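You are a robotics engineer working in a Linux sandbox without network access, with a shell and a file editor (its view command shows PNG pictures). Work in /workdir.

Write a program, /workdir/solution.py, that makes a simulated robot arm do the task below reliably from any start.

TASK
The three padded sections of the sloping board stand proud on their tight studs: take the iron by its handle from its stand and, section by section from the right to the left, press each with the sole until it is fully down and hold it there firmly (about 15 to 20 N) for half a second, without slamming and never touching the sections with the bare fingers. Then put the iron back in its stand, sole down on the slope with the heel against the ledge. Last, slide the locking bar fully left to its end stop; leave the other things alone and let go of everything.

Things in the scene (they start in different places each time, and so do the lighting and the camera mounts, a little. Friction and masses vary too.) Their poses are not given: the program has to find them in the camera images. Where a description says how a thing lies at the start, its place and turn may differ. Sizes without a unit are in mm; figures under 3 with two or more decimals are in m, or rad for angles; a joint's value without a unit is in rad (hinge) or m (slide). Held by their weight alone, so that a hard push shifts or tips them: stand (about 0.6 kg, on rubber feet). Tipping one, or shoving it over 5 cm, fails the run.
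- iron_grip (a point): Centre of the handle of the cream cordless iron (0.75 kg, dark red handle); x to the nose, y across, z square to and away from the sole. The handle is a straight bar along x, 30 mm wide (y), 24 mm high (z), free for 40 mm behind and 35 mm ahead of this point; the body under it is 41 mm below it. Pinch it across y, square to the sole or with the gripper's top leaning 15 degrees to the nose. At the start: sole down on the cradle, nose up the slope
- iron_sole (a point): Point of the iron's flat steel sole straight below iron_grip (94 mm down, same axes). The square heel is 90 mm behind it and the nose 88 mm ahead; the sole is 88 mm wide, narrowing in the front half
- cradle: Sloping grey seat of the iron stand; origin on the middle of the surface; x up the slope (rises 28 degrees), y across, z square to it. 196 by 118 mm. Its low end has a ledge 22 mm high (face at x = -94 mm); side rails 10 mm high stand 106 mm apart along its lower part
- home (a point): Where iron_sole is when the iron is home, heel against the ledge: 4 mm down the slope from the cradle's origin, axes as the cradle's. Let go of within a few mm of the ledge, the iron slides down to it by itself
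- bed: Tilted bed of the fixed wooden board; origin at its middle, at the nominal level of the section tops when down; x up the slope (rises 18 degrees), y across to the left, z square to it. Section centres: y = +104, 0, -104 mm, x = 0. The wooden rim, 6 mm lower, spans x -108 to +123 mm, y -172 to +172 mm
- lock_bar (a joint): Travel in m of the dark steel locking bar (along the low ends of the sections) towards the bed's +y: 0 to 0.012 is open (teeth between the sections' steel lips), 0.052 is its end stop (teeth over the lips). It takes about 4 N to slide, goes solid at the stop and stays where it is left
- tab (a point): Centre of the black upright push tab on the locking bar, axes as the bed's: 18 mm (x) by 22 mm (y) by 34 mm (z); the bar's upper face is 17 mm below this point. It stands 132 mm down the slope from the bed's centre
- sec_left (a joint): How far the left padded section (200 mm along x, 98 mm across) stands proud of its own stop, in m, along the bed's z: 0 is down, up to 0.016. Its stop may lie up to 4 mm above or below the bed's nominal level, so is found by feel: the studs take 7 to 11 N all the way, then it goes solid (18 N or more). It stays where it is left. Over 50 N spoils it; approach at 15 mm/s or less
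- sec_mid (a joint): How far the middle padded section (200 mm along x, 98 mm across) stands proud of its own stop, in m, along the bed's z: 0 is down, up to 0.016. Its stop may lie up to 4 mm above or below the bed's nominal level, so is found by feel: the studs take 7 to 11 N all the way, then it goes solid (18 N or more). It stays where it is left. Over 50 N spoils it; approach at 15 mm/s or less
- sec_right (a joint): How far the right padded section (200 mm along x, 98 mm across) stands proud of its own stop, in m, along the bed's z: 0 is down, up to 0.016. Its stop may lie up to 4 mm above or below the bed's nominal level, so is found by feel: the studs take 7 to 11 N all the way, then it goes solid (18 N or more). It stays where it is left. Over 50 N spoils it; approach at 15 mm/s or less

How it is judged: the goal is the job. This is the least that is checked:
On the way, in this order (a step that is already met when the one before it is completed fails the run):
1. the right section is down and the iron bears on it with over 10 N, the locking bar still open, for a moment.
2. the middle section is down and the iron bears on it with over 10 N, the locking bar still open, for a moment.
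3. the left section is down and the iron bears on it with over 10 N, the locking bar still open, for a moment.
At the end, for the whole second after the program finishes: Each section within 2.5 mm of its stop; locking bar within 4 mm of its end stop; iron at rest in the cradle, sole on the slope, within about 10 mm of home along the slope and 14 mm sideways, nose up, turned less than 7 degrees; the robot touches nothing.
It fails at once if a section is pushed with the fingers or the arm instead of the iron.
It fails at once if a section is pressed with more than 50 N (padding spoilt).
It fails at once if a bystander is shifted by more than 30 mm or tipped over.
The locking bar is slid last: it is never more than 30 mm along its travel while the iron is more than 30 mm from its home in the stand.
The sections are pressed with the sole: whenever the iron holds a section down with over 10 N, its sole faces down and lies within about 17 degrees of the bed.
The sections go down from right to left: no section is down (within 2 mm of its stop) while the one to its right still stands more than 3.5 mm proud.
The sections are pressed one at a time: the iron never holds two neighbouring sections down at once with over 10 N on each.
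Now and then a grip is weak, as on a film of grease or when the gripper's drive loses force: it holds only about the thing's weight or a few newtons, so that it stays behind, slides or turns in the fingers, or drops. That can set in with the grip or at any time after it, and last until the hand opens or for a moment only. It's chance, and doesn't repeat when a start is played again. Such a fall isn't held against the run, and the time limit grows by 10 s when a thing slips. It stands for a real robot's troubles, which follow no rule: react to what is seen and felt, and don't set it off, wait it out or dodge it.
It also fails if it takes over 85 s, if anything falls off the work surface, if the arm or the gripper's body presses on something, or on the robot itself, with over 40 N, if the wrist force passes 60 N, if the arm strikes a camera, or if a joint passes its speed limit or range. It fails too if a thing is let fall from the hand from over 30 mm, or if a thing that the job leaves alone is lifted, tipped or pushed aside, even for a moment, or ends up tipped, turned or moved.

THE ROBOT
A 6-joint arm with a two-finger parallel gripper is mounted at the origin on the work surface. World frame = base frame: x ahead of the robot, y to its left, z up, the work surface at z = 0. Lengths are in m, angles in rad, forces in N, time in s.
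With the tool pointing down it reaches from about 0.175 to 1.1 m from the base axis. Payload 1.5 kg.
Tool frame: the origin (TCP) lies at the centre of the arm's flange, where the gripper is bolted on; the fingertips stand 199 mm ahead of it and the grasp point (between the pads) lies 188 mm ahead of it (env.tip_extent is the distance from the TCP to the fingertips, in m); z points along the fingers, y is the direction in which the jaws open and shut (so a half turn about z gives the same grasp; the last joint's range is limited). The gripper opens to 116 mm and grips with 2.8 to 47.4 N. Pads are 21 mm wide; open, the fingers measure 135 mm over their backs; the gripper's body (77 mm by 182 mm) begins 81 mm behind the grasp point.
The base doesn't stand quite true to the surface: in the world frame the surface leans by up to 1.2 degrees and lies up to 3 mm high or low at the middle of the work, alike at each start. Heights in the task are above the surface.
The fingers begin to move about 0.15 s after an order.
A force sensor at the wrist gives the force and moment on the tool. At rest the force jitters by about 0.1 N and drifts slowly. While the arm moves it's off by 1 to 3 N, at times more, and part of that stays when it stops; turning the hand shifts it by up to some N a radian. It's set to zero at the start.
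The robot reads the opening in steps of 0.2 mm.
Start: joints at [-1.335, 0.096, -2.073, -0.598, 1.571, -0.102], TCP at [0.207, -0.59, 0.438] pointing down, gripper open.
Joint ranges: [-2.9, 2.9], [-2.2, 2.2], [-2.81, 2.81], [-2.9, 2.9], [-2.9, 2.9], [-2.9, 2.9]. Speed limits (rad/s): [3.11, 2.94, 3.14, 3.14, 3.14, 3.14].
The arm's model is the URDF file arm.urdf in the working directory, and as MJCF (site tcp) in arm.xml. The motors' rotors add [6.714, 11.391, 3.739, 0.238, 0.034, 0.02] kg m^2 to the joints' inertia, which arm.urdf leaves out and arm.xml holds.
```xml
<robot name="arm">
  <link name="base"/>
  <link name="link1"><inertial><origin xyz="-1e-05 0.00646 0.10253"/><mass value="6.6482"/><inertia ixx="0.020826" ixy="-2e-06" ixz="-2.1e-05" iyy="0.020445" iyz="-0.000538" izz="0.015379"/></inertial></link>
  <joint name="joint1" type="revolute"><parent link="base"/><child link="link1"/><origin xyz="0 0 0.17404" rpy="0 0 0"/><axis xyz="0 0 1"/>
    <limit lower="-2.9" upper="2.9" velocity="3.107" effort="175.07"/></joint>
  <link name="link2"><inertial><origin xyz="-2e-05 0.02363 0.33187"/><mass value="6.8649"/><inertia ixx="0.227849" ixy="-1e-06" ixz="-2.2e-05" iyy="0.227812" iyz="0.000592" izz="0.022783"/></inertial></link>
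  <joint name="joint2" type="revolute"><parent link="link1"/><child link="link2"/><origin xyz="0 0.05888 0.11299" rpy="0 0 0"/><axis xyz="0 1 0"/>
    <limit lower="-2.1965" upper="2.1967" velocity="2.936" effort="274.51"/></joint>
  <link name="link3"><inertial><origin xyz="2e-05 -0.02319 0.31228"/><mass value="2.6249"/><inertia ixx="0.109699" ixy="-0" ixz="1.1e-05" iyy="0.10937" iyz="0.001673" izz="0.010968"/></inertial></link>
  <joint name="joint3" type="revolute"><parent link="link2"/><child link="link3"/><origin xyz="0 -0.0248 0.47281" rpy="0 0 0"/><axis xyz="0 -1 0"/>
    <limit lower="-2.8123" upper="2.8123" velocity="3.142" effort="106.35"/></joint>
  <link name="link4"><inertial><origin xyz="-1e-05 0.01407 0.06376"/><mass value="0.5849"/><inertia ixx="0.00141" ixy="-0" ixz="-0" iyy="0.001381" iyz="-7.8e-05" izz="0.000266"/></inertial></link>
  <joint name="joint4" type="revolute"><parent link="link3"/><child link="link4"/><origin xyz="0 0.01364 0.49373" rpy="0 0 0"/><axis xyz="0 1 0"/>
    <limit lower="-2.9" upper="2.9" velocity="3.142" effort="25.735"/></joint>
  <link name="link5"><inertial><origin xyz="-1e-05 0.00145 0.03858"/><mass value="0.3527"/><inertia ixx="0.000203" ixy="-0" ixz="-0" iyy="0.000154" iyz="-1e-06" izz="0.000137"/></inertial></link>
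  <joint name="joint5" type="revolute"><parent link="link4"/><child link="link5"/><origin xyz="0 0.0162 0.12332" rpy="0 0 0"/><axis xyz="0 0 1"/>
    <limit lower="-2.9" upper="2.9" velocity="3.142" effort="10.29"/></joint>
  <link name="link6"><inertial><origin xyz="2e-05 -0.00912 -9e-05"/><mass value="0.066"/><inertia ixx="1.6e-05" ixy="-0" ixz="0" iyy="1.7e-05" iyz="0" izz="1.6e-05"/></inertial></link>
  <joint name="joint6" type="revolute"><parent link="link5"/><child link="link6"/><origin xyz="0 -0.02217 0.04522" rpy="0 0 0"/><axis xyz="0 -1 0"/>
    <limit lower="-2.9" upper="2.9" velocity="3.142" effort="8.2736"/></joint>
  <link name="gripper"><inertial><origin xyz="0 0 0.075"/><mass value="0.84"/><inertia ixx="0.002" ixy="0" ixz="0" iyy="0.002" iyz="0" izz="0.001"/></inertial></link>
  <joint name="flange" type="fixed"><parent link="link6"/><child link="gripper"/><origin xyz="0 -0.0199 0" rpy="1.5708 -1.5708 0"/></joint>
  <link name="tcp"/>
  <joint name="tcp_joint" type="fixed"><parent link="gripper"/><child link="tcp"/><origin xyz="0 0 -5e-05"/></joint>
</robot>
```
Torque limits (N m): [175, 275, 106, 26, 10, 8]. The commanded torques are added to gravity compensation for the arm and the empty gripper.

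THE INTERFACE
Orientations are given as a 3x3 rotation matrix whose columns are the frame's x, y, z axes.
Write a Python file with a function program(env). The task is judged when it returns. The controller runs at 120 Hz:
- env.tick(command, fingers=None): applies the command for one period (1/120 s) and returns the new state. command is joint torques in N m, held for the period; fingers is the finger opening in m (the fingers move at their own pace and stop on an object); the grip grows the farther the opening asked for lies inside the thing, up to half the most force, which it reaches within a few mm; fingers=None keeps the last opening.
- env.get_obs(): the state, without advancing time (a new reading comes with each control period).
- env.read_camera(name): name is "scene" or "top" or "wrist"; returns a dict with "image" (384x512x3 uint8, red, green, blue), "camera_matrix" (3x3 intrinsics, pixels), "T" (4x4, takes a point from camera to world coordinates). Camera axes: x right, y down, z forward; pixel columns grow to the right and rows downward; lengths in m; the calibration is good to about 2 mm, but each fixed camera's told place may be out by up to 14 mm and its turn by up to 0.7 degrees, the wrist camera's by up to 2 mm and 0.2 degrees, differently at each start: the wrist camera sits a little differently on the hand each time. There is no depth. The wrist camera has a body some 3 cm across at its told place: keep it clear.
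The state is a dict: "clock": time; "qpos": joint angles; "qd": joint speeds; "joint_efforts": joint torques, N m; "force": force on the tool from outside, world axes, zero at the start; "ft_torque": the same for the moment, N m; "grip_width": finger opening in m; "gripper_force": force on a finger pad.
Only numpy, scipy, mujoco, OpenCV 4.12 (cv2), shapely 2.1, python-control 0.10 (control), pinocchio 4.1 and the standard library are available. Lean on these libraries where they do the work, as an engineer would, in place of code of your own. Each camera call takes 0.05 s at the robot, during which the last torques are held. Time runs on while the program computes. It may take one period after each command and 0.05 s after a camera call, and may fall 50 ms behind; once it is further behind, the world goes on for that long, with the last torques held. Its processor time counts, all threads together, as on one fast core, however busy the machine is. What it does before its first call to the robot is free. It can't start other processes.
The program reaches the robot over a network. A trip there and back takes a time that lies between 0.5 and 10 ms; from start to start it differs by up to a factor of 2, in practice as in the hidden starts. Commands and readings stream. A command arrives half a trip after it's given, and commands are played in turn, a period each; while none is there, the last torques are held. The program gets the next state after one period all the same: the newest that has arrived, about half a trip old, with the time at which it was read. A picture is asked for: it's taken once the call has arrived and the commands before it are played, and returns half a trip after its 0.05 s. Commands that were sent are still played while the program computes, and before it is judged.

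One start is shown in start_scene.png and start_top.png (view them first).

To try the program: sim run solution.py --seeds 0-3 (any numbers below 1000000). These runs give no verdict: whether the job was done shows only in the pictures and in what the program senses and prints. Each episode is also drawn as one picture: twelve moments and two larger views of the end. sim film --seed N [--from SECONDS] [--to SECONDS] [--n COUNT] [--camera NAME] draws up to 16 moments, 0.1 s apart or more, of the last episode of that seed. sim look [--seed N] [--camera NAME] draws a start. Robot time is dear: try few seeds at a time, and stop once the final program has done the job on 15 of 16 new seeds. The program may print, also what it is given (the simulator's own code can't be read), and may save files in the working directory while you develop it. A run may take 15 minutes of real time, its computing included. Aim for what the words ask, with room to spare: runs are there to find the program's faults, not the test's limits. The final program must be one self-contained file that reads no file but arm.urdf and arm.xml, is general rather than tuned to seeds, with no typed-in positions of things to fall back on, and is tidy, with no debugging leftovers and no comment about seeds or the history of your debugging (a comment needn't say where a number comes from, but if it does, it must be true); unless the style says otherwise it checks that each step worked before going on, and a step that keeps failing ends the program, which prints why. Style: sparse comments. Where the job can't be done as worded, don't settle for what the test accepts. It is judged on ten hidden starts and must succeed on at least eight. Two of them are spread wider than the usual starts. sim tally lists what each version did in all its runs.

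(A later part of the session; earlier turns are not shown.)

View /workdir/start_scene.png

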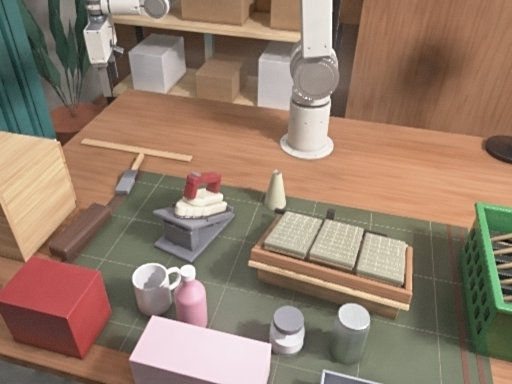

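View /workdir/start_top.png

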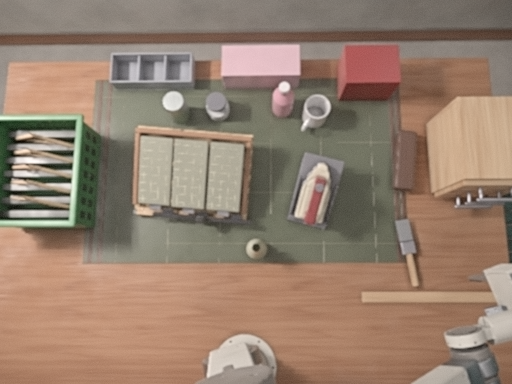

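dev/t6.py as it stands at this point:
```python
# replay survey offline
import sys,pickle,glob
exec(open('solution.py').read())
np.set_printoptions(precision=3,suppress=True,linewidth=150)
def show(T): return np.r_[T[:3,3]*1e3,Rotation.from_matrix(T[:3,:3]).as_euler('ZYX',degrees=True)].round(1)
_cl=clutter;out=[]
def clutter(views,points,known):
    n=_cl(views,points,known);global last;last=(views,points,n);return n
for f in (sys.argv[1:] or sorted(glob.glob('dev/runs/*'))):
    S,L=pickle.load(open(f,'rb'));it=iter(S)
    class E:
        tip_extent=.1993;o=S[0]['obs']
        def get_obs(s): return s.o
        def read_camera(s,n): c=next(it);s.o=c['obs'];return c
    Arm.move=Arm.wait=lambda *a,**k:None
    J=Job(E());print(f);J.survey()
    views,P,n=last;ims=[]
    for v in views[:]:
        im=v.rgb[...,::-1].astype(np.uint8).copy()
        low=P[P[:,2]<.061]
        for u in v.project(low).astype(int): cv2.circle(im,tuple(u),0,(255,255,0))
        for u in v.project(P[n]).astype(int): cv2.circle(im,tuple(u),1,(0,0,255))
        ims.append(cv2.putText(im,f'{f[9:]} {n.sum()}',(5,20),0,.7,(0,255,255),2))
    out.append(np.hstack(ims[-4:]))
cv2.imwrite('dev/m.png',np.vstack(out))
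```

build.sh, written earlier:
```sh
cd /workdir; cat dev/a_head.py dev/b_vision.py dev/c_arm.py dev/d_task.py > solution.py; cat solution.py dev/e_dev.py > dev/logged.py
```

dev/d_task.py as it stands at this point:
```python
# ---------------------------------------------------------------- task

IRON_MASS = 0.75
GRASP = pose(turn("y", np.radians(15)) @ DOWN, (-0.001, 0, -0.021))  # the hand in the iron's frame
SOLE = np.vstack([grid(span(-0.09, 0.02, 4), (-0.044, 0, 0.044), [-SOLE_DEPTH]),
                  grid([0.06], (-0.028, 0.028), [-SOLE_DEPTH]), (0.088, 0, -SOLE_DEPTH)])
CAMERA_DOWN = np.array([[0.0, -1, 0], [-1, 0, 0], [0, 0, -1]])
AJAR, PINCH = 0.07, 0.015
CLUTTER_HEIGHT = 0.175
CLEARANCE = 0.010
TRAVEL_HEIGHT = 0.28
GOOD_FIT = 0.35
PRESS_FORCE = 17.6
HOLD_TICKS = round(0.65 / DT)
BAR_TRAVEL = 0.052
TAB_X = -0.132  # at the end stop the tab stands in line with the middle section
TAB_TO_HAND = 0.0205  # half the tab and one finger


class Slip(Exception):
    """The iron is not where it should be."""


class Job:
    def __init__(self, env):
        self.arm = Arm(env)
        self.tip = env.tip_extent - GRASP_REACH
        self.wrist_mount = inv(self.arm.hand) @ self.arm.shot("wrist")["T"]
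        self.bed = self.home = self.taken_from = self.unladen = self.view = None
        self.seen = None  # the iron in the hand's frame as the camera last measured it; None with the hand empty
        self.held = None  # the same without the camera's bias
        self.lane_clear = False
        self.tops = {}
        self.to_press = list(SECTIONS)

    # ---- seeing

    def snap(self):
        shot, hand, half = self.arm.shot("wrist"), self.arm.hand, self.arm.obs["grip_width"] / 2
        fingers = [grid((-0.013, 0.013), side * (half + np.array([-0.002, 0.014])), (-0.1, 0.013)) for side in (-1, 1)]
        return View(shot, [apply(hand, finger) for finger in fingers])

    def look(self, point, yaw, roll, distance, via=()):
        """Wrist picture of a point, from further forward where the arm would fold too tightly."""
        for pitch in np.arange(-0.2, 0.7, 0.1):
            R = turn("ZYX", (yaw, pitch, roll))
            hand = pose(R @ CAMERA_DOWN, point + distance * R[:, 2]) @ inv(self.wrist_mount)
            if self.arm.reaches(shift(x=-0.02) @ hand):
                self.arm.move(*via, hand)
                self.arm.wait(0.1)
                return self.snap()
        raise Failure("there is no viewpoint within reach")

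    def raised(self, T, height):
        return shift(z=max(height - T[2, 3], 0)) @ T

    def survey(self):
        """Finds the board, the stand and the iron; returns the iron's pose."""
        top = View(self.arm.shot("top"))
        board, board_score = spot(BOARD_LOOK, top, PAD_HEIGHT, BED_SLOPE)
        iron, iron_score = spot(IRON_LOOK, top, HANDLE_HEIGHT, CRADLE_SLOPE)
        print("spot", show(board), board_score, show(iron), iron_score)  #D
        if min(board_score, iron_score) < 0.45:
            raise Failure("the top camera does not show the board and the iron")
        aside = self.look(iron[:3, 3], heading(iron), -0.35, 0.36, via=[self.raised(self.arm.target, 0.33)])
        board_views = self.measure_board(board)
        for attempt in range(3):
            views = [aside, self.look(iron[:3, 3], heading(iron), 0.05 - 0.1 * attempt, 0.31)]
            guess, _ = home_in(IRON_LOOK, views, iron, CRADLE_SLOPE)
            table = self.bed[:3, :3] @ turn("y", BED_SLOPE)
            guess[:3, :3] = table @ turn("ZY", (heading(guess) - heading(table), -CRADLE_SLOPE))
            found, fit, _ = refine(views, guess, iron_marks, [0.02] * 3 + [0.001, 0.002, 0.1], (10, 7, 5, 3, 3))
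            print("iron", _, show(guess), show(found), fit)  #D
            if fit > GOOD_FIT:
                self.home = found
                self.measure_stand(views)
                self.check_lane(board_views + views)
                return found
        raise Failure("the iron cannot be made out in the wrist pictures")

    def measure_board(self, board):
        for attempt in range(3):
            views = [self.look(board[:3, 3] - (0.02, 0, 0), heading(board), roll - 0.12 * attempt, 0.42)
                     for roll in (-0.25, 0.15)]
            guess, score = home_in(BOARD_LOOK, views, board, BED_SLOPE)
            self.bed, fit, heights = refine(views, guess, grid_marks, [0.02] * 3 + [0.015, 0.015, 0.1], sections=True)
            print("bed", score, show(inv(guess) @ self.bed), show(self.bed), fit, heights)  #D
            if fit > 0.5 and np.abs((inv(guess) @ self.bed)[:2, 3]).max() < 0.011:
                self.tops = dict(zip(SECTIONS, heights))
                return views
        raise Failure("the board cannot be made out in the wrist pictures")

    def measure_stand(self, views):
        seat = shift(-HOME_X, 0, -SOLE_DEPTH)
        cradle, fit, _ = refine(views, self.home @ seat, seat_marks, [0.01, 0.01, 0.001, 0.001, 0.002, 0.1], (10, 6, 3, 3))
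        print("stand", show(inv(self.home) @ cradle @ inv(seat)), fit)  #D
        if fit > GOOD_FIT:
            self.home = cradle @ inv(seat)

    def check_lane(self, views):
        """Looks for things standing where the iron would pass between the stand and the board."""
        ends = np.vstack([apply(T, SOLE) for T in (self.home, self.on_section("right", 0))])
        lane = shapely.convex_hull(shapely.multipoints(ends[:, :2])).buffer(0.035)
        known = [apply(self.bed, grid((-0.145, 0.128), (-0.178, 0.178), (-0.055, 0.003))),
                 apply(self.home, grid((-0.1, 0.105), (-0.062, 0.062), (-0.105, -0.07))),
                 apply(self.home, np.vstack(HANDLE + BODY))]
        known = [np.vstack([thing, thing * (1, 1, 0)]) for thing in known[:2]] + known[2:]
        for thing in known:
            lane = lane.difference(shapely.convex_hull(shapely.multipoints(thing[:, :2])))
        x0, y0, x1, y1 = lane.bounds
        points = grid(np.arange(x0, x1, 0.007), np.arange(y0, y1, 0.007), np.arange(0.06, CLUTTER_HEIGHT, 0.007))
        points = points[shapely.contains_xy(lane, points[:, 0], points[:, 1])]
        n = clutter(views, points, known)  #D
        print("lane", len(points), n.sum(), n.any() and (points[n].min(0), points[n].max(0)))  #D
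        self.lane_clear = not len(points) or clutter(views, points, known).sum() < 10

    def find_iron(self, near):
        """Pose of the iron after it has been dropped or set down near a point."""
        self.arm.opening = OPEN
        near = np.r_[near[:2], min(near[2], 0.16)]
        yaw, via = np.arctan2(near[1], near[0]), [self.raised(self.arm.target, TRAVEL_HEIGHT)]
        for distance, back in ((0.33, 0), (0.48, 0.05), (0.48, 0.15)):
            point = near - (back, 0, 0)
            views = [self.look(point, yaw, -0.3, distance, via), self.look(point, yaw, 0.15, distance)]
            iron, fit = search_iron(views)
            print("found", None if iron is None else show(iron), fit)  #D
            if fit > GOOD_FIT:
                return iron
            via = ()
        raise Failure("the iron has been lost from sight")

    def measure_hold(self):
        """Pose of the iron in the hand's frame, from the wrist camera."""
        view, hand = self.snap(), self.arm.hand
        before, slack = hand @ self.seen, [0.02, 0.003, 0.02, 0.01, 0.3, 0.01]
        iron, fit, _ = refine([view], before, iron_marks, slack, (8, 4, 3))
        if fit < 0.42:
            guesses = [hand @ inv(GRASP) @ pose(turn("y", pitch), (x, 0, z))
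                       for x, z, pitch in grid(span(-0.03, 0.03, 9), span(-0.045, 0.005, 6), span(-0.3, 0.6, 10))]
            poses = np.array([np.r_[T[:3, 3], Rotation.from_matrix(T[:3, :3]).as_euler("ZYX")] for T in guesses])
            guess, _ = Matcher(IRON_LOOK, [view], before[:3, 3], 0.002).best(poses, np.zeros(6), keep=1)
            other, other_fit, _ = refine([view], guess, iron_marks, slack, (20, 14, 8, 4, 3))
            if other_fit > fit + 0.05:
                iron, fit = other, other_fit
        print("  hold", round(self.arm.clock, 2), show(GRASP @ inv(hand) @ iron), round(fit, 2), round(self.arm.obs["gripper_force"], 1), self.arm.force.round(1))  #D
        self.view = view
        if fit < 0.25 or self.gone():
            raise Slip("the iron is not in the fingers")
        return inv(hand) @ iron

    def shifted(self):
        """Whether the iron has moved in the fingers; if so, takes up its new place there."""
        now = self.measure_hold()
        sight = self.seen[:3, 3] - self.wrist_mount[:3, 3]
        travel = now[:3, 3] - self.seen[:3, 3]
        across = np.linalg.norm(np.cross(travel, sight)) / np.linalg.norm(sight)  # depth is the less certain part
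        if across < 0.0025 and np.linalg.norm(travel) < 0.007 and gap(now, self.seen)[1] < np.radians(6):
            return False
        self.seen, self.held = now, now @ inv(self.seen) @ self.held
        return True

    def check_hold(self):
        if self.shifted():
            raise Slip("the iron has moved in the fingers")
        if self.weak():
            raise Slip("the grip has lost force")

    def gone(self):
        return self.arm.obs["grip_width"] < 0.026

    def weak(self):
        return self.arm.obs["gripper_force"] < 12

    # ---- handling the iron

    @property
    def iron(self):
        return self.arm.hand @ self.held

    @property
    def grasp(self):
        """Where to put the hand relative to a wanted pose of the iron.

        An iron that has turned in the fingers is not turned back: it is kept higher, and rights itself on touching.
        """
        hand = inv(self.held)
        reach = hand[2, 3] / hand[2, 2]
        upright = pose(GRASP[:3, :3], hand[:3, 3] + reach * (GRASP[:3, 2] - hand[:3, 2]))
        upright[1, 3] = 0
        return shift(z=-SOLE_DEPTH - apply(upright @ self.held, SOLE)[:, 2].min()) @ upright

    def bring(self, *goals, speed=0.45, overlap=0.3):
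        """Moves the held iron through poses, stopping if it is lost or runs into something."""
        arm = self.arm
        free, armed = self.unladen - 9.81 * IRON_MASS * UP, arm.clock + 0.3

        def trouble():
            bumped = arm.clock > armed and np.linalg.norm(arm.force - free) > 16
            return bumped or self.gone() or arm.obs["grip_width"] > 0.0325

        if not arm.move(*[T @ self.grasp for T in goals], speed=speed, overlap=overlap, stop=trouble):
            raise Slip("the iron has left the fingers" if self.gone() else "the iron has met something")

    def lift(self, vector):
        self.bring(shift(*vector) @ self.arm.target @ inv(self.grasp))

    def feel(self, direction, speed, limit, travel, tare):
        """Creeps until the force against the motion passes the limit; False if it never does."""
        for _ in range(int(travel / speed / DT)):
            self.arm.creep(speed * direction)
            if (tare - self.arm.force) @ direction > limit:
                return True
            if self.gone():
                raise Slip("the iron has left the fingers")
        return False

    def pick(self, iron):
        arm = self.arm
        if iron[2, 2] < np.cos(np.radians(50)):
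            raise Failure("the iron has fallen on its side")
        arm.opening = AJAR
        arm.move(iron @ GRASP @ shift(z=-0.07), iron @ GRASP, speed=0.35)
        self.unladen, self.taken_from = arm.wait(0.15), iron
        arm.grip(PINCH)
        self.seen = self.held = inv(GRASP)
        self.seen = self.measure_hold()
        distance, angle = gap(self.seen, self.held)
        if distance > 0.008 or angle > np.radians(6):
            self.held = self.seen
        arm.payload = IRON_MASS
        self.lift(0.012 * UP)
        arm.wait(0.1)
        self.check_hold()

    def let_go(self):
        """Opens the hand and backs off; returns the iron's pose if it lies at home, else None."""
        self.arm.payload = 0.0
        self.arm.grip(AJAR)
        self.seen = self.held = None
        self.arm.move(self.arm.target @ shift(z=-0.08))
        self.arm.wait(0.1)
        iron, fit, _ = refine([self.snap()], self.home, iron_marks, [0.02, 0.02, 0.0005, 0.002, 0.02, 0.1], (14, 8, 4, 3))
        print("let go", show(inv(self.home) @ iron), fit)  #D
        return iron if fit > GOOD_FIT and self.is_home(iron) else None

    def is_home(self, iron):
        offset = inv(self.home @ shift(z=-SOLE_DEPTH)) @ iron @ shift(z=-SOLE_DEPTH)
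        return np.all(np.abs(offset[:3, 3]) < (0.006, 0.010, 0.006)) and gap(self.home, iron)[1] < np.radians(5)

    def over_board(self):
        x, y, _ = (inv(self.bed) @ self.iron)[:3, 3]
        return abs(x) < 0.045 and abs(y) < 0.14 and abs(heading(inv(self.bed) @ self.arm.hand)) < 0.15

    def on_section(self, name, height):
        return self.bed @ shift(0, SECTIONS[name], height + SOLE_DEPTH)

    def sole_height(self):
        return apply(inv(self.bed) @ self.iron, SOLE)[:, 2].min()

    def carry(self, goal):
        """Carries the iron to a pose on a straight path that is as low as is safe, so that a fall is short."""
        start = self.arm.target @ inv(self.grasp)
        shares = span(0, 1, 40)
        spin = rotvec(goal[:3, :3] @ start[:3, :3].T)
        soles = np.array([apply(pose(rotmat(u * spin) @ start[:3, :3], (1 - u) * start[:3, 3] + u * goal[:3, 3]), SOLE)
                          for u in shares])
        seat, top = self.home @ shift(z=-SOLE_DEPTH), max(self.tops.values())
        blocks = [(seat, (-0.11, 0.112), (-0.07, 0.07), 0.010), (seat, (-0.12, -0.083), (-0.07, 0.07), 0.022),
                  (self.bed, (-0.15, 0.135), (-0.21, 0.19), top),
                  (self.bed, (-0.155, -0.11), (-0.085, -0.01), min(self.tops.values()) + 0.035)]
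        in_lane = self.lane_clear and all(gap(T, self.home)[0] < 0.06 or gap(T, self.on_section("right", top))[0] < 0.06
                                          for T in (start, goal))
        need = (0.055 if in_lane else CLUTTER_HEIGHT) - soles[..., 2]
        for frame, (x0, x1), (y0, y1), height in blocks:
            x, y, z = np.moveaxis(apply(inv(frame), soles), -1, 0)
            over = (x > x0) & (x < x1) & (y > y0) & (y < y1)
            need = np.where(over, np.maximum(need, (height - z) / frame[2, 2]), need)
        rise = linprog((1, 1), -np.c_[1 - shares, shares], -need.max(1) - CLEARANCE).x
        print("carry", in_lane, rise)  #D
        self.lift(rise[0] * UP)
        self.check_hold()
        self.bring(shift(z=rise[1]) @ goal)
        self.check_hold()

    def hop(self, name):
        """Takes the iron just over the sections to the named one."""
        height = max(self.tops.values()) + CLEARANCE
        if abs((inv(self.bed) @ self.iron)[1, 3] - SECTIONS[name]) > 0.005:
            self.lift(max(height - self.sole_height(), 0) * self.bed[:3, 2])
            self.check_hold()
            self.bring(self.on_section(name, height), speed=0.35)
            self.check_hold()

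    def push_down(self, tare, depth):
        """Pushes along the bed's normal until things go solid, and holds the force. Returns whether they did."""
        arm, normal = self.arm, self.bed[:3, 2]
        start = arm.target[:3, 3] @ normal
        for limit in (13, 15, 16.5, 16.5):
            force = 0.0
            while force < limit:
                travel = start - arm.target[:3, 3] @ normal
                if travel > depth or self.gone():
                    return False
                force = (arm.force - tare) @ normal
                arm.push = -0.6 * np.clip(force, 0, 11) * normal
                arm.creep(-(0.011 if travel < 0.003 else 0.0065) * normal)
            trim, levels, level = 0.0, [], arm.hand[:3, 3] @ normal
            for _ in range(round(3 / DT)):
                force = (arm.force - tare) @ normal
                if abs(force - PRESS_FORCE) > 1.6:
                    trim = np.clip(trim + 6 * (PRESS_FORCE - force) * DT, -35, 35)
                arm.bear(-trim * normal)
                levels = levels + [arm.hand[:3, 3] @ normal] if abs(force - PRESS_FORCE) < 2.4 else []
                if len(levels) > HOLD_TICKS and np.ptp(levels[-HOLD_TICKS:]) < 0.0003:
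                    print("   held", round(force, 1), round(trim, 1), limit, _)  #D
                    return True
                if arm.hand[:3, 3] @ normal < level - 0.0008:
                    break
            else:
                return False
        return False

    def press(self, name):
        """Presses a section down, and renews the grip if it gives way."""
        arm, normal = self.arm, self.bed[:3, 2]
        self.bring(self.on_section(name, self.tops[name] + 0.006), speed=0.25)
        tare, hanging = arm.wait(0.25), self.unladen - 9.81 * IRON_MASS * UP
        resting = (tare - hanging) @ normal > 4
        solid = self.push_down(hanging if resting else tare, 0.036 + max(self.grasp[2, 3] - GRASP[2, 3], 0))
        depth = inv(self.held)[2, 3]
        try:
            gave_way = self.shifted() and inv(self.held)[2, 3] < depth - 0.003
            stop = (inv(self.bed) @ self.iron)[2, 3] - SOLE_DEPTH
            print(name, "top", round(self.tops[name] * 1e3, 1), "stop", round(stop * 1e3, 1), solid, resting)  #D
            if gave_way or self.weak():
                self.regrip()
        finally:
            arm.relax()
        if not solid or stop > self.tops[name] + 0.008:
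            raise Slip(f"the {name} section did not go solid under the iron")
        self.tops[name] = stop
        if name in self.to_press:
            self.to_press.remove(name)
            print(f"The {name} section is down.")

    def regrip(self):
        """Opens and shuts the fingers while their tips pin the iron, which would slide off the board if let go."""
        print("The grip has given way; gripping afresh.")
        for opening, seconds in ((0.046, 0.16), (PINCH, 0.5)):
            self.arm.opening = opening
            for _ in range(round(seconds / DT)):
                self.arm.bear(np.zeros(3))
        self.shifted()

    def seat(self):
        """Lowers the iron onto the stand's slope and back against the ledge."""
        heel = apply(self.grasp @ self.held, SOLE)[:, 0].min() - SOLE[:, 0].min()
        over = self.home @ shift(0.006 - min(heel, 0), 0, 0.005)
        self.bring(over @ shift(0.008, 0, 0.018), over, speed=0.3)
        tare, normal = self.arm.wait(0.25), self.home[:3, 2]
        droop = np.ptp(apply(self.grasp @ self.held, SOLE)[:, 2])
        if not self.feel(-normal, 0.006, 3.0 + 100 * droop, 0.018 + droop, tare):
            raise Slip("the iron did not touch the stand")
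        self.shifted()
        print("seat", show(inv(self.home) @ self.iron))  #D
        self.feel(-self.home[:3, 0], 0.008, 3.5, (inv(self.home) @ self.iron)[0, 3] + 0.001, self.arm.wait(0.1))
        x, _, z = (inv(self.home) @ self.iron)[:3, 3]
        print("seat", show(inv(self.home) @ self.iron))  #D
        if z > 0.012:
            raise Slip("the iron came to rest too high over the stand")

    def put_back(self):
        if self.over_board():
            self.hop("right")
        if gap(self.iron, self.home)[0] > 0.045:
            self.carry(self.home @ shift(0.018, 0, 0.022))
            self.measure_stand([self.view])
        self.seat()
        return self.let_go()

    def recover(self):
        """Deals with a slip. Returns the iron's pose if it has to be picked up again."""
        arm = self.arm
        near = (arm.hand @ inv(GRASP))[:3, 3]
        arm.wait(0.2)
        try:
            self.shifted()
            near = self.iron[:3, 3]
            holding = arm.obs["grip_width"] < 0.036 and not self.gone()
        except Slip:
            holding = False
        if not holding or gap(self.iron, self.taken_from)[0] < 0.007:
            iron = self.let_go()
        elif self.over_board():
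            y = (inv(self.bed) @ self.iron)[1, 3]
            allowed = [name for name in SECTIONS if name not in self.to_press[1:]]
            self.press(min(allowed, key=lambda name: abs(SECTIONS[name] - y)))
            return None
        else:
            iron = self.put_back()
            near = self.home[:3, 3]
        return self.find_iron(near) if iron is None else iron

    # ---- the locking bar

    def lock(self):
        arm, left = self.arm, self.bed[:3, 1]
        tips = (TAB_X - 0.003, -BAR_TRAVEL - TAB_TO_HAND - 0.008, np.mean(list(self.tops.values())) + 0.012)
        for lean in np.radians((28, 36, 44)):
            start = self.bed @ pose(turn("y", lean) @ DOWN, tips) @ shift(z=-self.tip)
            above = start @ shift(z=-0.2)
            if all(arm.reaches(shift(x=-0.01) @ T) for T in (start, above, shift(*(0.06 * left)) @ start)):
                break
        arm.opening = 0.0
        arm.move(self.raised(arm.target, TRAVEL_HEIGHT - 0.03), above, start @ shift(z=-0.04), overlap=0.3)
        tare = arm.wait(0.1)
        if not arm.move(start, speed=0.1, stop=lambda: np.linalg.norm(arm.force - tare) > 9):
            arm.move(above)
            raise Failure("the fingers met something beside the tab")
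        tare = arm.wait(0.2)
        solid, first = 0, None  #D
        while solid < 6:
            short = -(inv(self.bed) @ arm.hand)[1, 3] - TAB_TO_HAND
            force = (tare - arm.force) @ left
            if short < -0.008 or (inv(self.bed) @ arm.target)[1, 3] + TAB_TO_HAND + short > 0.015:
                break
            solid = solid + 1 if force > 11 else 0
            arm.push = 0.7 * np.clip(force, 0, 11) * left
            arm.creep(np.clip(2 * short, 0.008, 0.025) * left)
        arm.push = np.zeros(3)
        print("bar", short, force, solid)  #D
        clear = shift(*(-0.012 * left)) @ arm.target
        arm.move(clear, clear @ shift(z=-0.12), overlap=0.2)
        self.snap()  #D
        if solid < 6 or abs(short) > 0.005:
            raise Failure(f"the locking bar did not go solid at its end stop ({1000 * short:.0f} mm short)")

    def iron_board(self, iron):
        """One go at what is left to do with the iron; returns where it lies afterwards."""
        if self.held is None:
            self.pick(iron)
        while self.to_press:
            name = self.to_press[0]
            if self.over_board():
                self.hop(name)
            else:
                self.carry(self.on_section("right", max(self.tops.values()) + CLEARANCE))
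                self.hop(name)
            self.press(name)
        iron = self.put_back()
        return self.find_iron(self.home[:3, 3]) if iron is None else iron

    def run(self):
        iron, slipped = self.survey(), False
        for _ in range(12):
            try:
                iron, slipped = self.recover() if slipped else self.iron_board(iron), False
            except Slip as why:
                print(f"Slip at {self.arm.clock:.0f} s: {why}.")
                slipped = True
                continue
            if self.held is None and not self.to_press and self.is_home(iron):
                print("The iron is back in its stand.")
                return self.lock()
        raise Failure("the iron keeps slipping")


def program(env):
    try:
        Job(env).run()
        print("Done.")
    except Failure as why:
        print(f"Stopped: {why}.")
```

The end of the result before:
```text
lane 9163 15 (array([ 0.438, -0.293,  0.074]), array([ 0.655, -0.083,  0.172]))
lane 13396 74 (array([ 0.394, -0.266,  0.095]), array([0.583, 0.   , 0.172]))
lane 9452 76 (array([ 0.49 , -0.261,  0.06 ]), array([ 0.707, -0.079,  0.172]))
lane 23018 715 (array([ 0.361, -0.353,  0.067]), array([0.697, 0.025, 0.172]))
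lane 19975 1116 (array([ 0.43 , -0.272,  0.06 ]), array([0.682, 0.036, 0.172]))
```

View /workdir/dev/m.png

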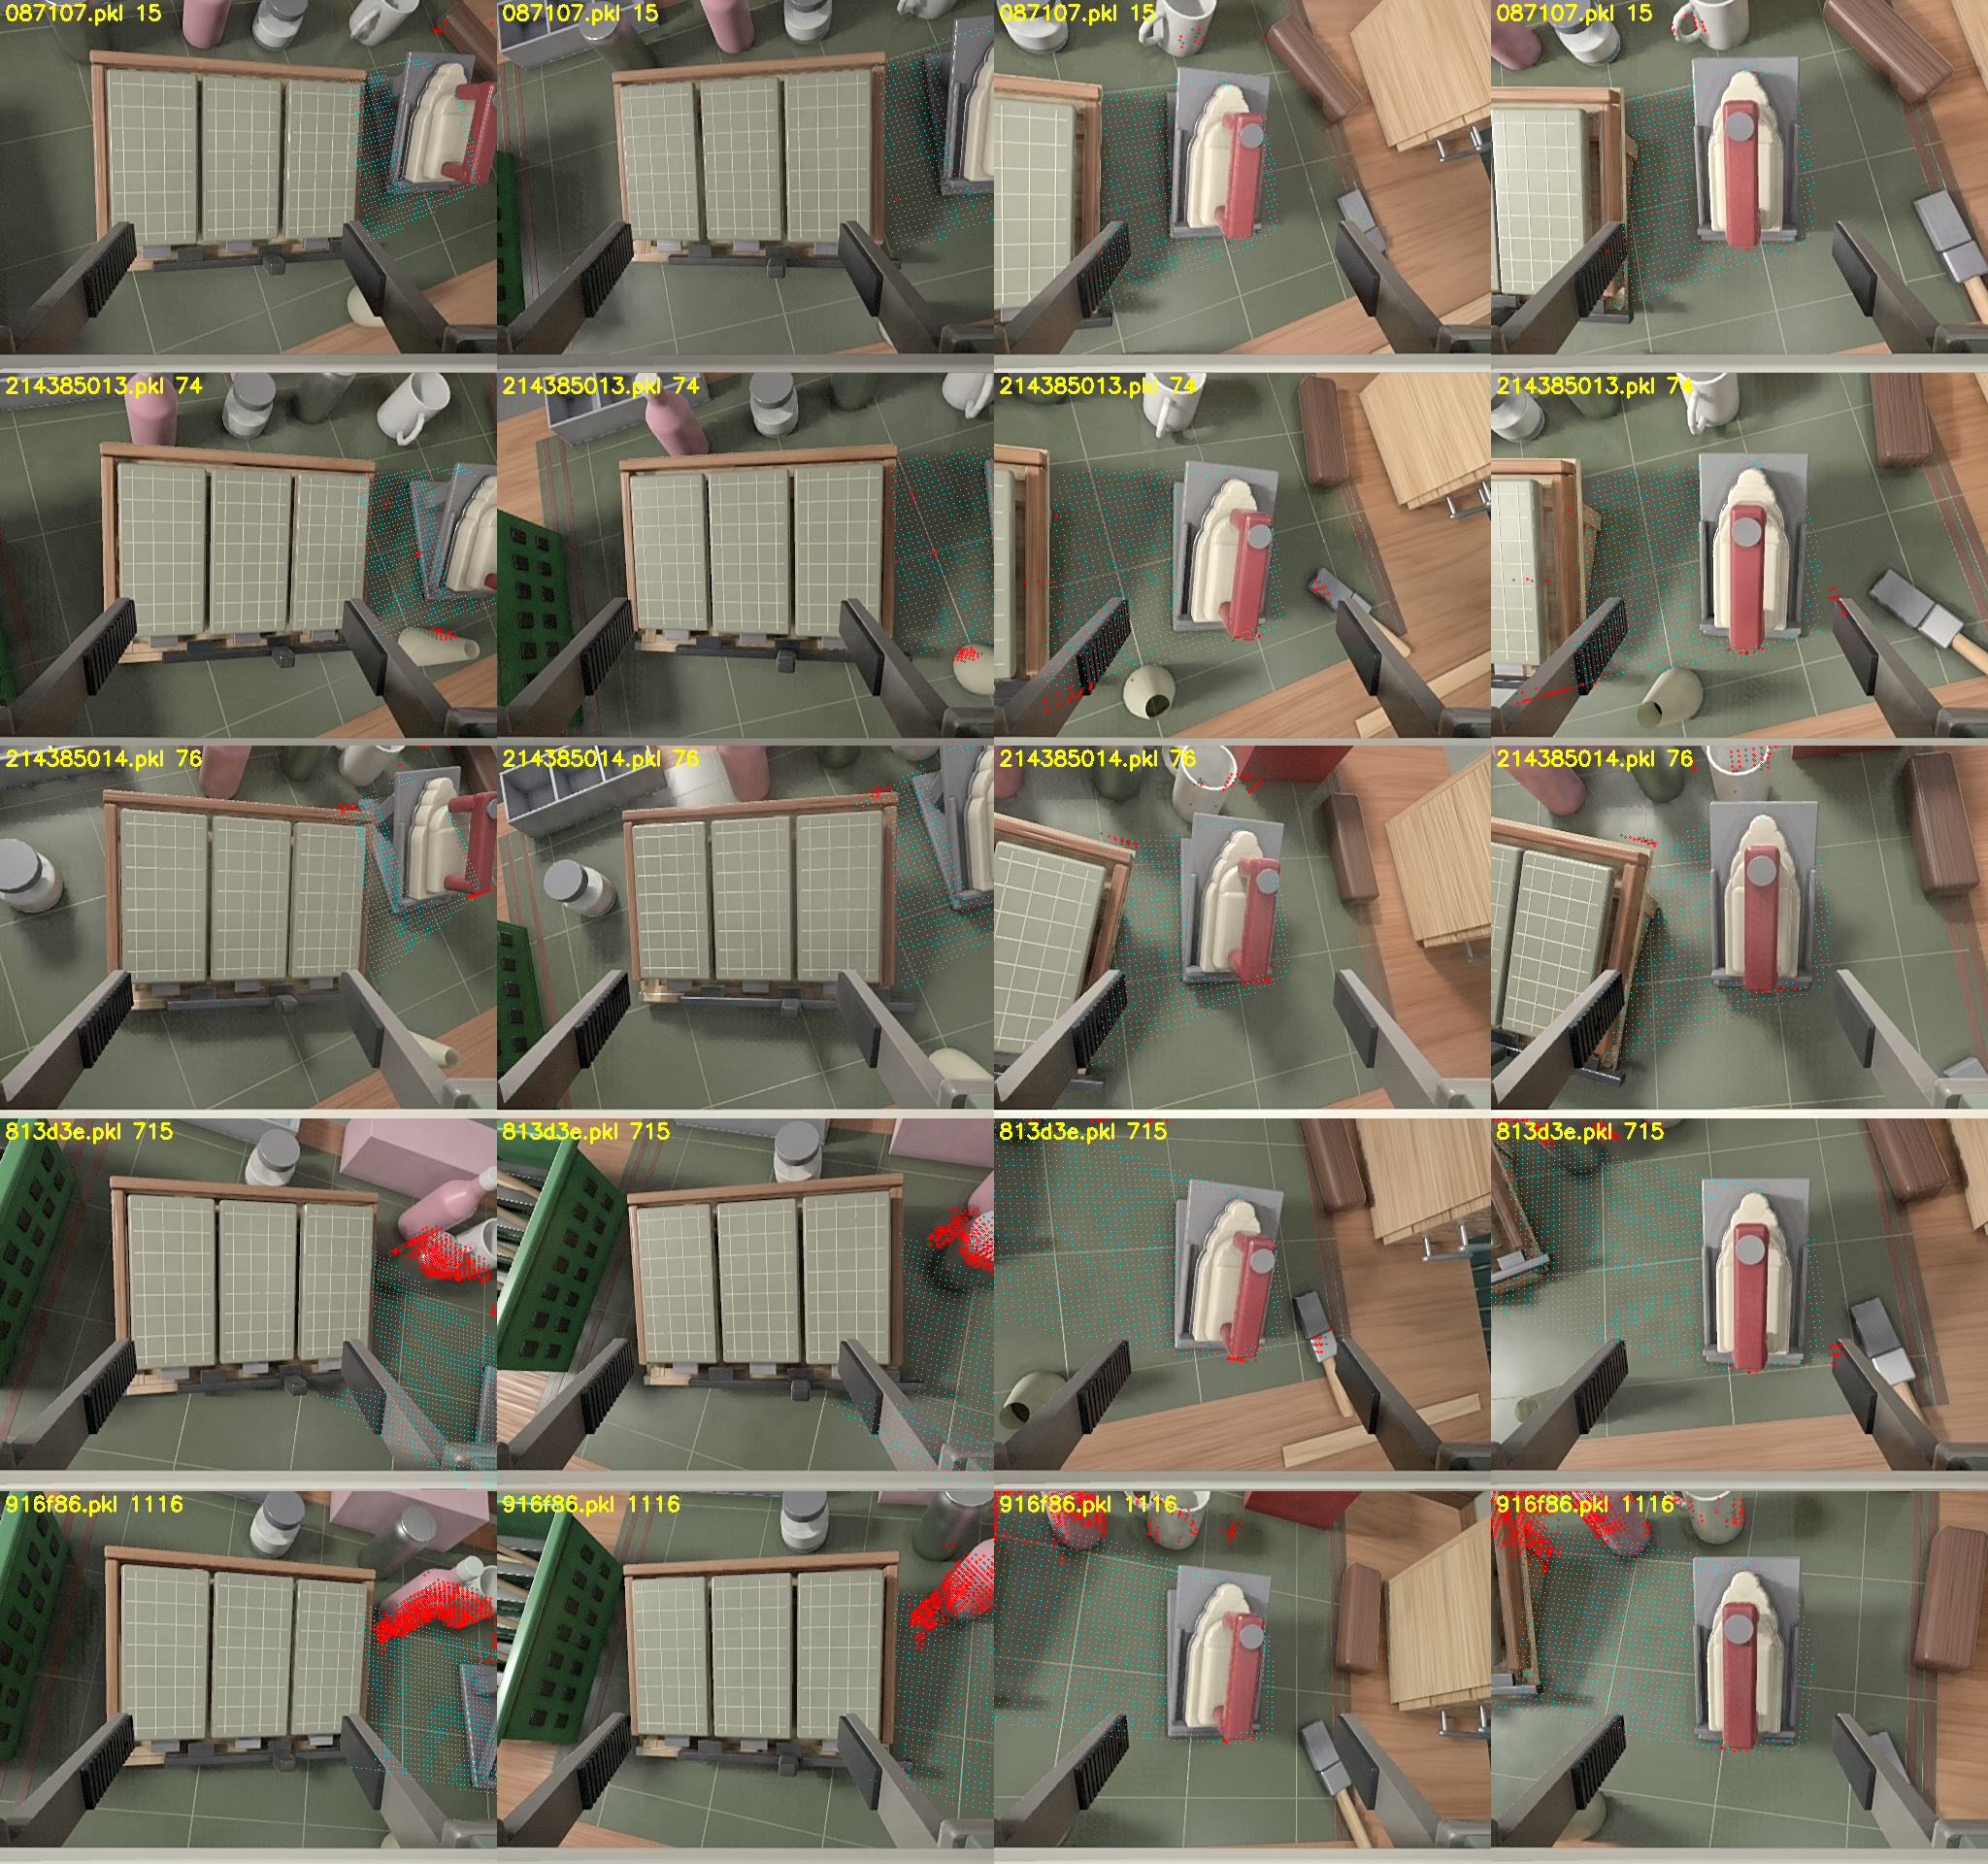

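```bash
cd /workdir; export OMP_NUM_THREADS=1; python - <<'E'
s=open('dev/d_task.py').read()
s=s.replace("        board_views = self.measure_board(board)\n","""        between = (iron[:3, 3] + apply(board, (0, -0.17, 0))) / 2
        lane_views = [self.look(between - (0.015, 0, 0.05), heading(iron) / 2 + heading(board) / 2, 0, 0.44)]
        lane_views += self.measure_board(board)
""").replace("board_views + views","lane_views + views")
s=s.replace(".buffer(0.035)",".buffer(0.025)")
s=s.replace("        x0, y0, x1, y1 = lane.bounds\n","""        lane = lane.buffer(-0.008).buffer(0.008)
        x0, y0, x1, y1 = *ends[:, :2].min(0) - 0.03, *ends[:, :2].max(0) + 0.03
""")
s=s.replace("for roll in (-0.25, 0.15)]","for roll in (0.12, -0.28)]").replace("roll - 0.12 * attempt","roll - 0.1 * attempt")
open('dev/d_task.py','w').write(s)
E
sh dev/build.sh; mkdir -p dev/old; mv dev/runs/* dev/old/; sim run dev/logged.py --seeds 118 | grep -v "  hold";  sim run dev/logged.py --seeds 107-109 | grep -v "  hold"; python dev/t6.py | grep lane
```

View /workdir/dev/m.png

```text
seed 118: ran (60.73 s, 0.55 s of it while the program computed)
  peaks (forces smoothed over 0.04 s; joint_speed as a share of its limit): {'wrist_N': 13.91, 'joint_speed': 0.55}
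  printed:
    spot [556.3 206.   97.    9.1 -18.   -0. ] 0.7837731702394406 [ 494.4 -261.1  150.     6.5  -28.     0. ] 0.7623228687748369
    bed 0.7694693279223037 [-2.6  2.8  2.8 -0.5  0.3 -0.1] [560.7 204.1  96.6   8.8 -17.7   0. ] 0.967948717948718 [-0.0009  0.0011 -0.0001]
    iron [] [ 498.1 -260.6  148.7    5.9  -27.7    0. ] [ 497.4 -260.6  149.8    5.1  -27.7    0.4] 0.5798611111111112
    stand [ 1.  -0.2  0.  -0.1  0.   0. ] 0.5726495726495726
    lane 16626 474 (array([ 0.4634, -0.19  ,  0.067 ]), array([0.6664, 0.034 , 0.172 ]))
    carry False [0.1489 0.1057]
       held 16.2 32.8 13 317
    right top -0.9 stop -10.0 True False
    The right section is down.
       held 15.3 35.0 13 274
    middle top 1.1 stop -10.6 True False
    The middle section is down.
    left top -0.1 stop -13.2 False False
    Slip at 36 s: the left section did not go solid under the iron.
       held 16.1 32.2 13 327
    left top -0.1 stop -13.2 True False
    The left section is down.
    carry False [0.1163 0.1326]
    stand [-1.1  1.  -0.1 -0.4  0.  -0. ] 0.2992125984251969
    seat [ 6.6 -0.4  0.1 -0.1 -0.1 -0.1]
    seat [-0.9 -0.2  0.2  0.2 -0.1 -0. ]
    let go [-1.1  0.2 -0.1  0.3  0.3 -0. ] 0.4795180722891566
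    The iron is back in its stand.
    bar 0.0005213342037778852 13.89170745471717 6
    Done.
    dev/runs/df851f.pkl
seed 118 drawn, picture: /workdir/pics/film_12_118.png
1 run
seed 107: ran (52.2 s, 0.54 s of it while the program computed)
  peaks (forces smoothed over 0.04 s; joint_speed as a share of its limit): {'wrist_N': 20.3, 'joint_speed': 0.55}
  printed:
    spot [519.   62.2  97.   24.2 -18.    0. ] 0.8150914776315806 [ 508.8 -276.1  150.     8.9  -28.     0. ] 0.7408955149185177
    bed 0.8011010166577655 [ 0.4  3.   2.7 -0.5  0.3  0.1] [524.   78.1  95.8  24.7 -17.7   0.2] 0.9775641025641025 [-0.0017  0.0018  0.0001]
    iron [] [ 513.3 -263.8  146.1    8.   -27.6    0.2] [ 511.9 -263.7  148.9    7.1  -27.7    0.6] 0.5644891122278057
    stand [ 1.  -1.5  0.1 -0.4  0.  -0. ] 0.5991561181434599
    lane 7208 14 (array([ 0.6442, -0.0687,  0.074 ]), array([ 0.6582, -0.0617,  0.109 ]))
    Slip at 10 s: the iron has moved in the fingers.
    let go [-1.8  0.8  0.   0.4 -0.2 -0. ] 0.5488721804511278
    carry False [0.15   0.1063]
       held 17.2 34.7 13 311
    right top -1.7 stop -9.4 True False
    The right section is down.
       held 15.7 6.8 13 83
    middle top 1.8 stop -5.5 True False
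    The middle section is down.
       held 16.3 31.6 13 293
    left top 0.1 stop -9.3 True False
    The left section is down.
    carry False [0.113  0.1335]
    stand [-1.6 -0.4 -0.2  0.4  0.  -0. ] 0.3828125
    seat [ 6.6 -0.2  0.5  0.  -0.1 -0.1]
    seat [-0.4 -0.1  0.5  0.1 -0.1 -0. ]
    let go [-0.4 -0.4 -0.  -0.2 -0.2 -0. ] 0.53125
    The iron is back in its stand.
    bar -0.0006978163339253045 16.625892598963077 6
    Done.
    dev/runs/d0c268.pkl
seed 108: ran (7.59 s, 0.37 s of it while the program computed)
  peaks (forces smoothed over 0.04 s; joint_speed as a share of its limit): {'wrist_N': 1.86, 'joint_speed': 0.52}
  printed:
    spot [548.3 189.4  97.    2.7 -18.    0. ] 0.7942966606502424 [ 395.2 -288.8  150.     4.7  -28.    -0. ] 0.7632981068800511
    bed 0.766443331229542 [ 2.4 -0.3  1.6  1.   0.2  0.4] [548.7 197.8  94.    2.4 -17.8   0. ] 0.9711538461538461 [-0.0021 -0.0015  0.0037]
    Stopped: the arm cannot reach [ 0.393 -0.02   0.289].
    dev/runs/8b797d.pkl
seed 109: ran (64.37 s, 0.54 s of it while the program computed)
  peaks (forces smoothed over 0.04 s; joint_speed as a share of its limit): {'wrist_N': 14.38, 'joint_speed': 0.54}
  printed:
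    spot [515.1 187.4  97.   20.2 -18.    0. ] 0.7986618300354993 [ 607.8 -271.4  150.    -2.9  -28.    -0. ] 0.7905274413019687
    bed 0.8027989879324562 [ 2.9  1.8  2.  -0.4  0.3 -0.2] [525.  205.7  98.9  20.1 -17.7  -0.1] 0.9711538461538461 [ 0.0001  0.0013 -0.0014]
    iron [] [ 613.4 -255.8  141.5   -4.   -27.7   -0.3] [ 611.6 -254.8  149.6   -4.8  -27.7    0.1] 0.5092436974789916
    stand [ 1.7 -0.4  0.3 -0.   0.   0. ] 0.5888888888888889
    lane 18445 917 (array([ 0.5471, -0.2362,  0.06  ]), array([0.7081, 0.0088, 0.172 ]))
    carry False [0.1493 0.1033]
       held 15.8 35.0 13 289
    right top 0.1 stop -8.3 True False
    The right section is down.
    middle top 1.3 stop -10.5 False False
    Slip at 27 s: the middle section did not go solid under the iron.
       held 16.0 0.8 13 79
    middle top 1.3 stop -10.5 True False
    The middle section is down.
    left top -1.4 stop -11.8 False False
    Slip at 39 s: the left section did not go solid under the iron.
       held 16.2 34.6 13 330
    left top -1.4 stop -11.8 True False
    The left section is down.
    carry False [0.1124 0.1324]
    stand [ 2.2 -4.9 -0.   2.4  0.   0. ] 0.2713178294573643
    seat [ 6.6 -0.3 -0.1  0.  -0.1 -0.1]
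    seat [-1.5 -0.2 -0.2  0.1  0.  -0.1]
    let go [-1.5 -2.5 -0.1  0.3 -0.1 -0. ] 0.5362318840579711
    The iron is back in its stand.
    bar -0.002427046066853851 14.10880634345524 6
    Done.
    dev/runs/e4753c.pkl
seed 107 drawn, picture: /workdir/pics/film_15_107.png
seed 108 drawn, picture: /workdir/pics/film_15_108.png
seed 109 drawn, picture: /workdir/pics/film_15_109.png
3 run
Traceback (most recent call last):
  File "/workdir/dev/t6.py", line 16, in <module>
    J=Job(E());print(f);J.survey()
                        ~~~~~~~~^^
  File "<string>", line 618, in survey
  File "<string>", line 599, in look
  File "<string>", line 587, in snap
  File "<string>", line 544, in shot
  File "/workdir/dev/t6.py", line 14, in read_camera
    def read_camera(s,n): c=next(it);s.o=c['obs'];return c
                            ~~~~^^^^
StopIteration
```

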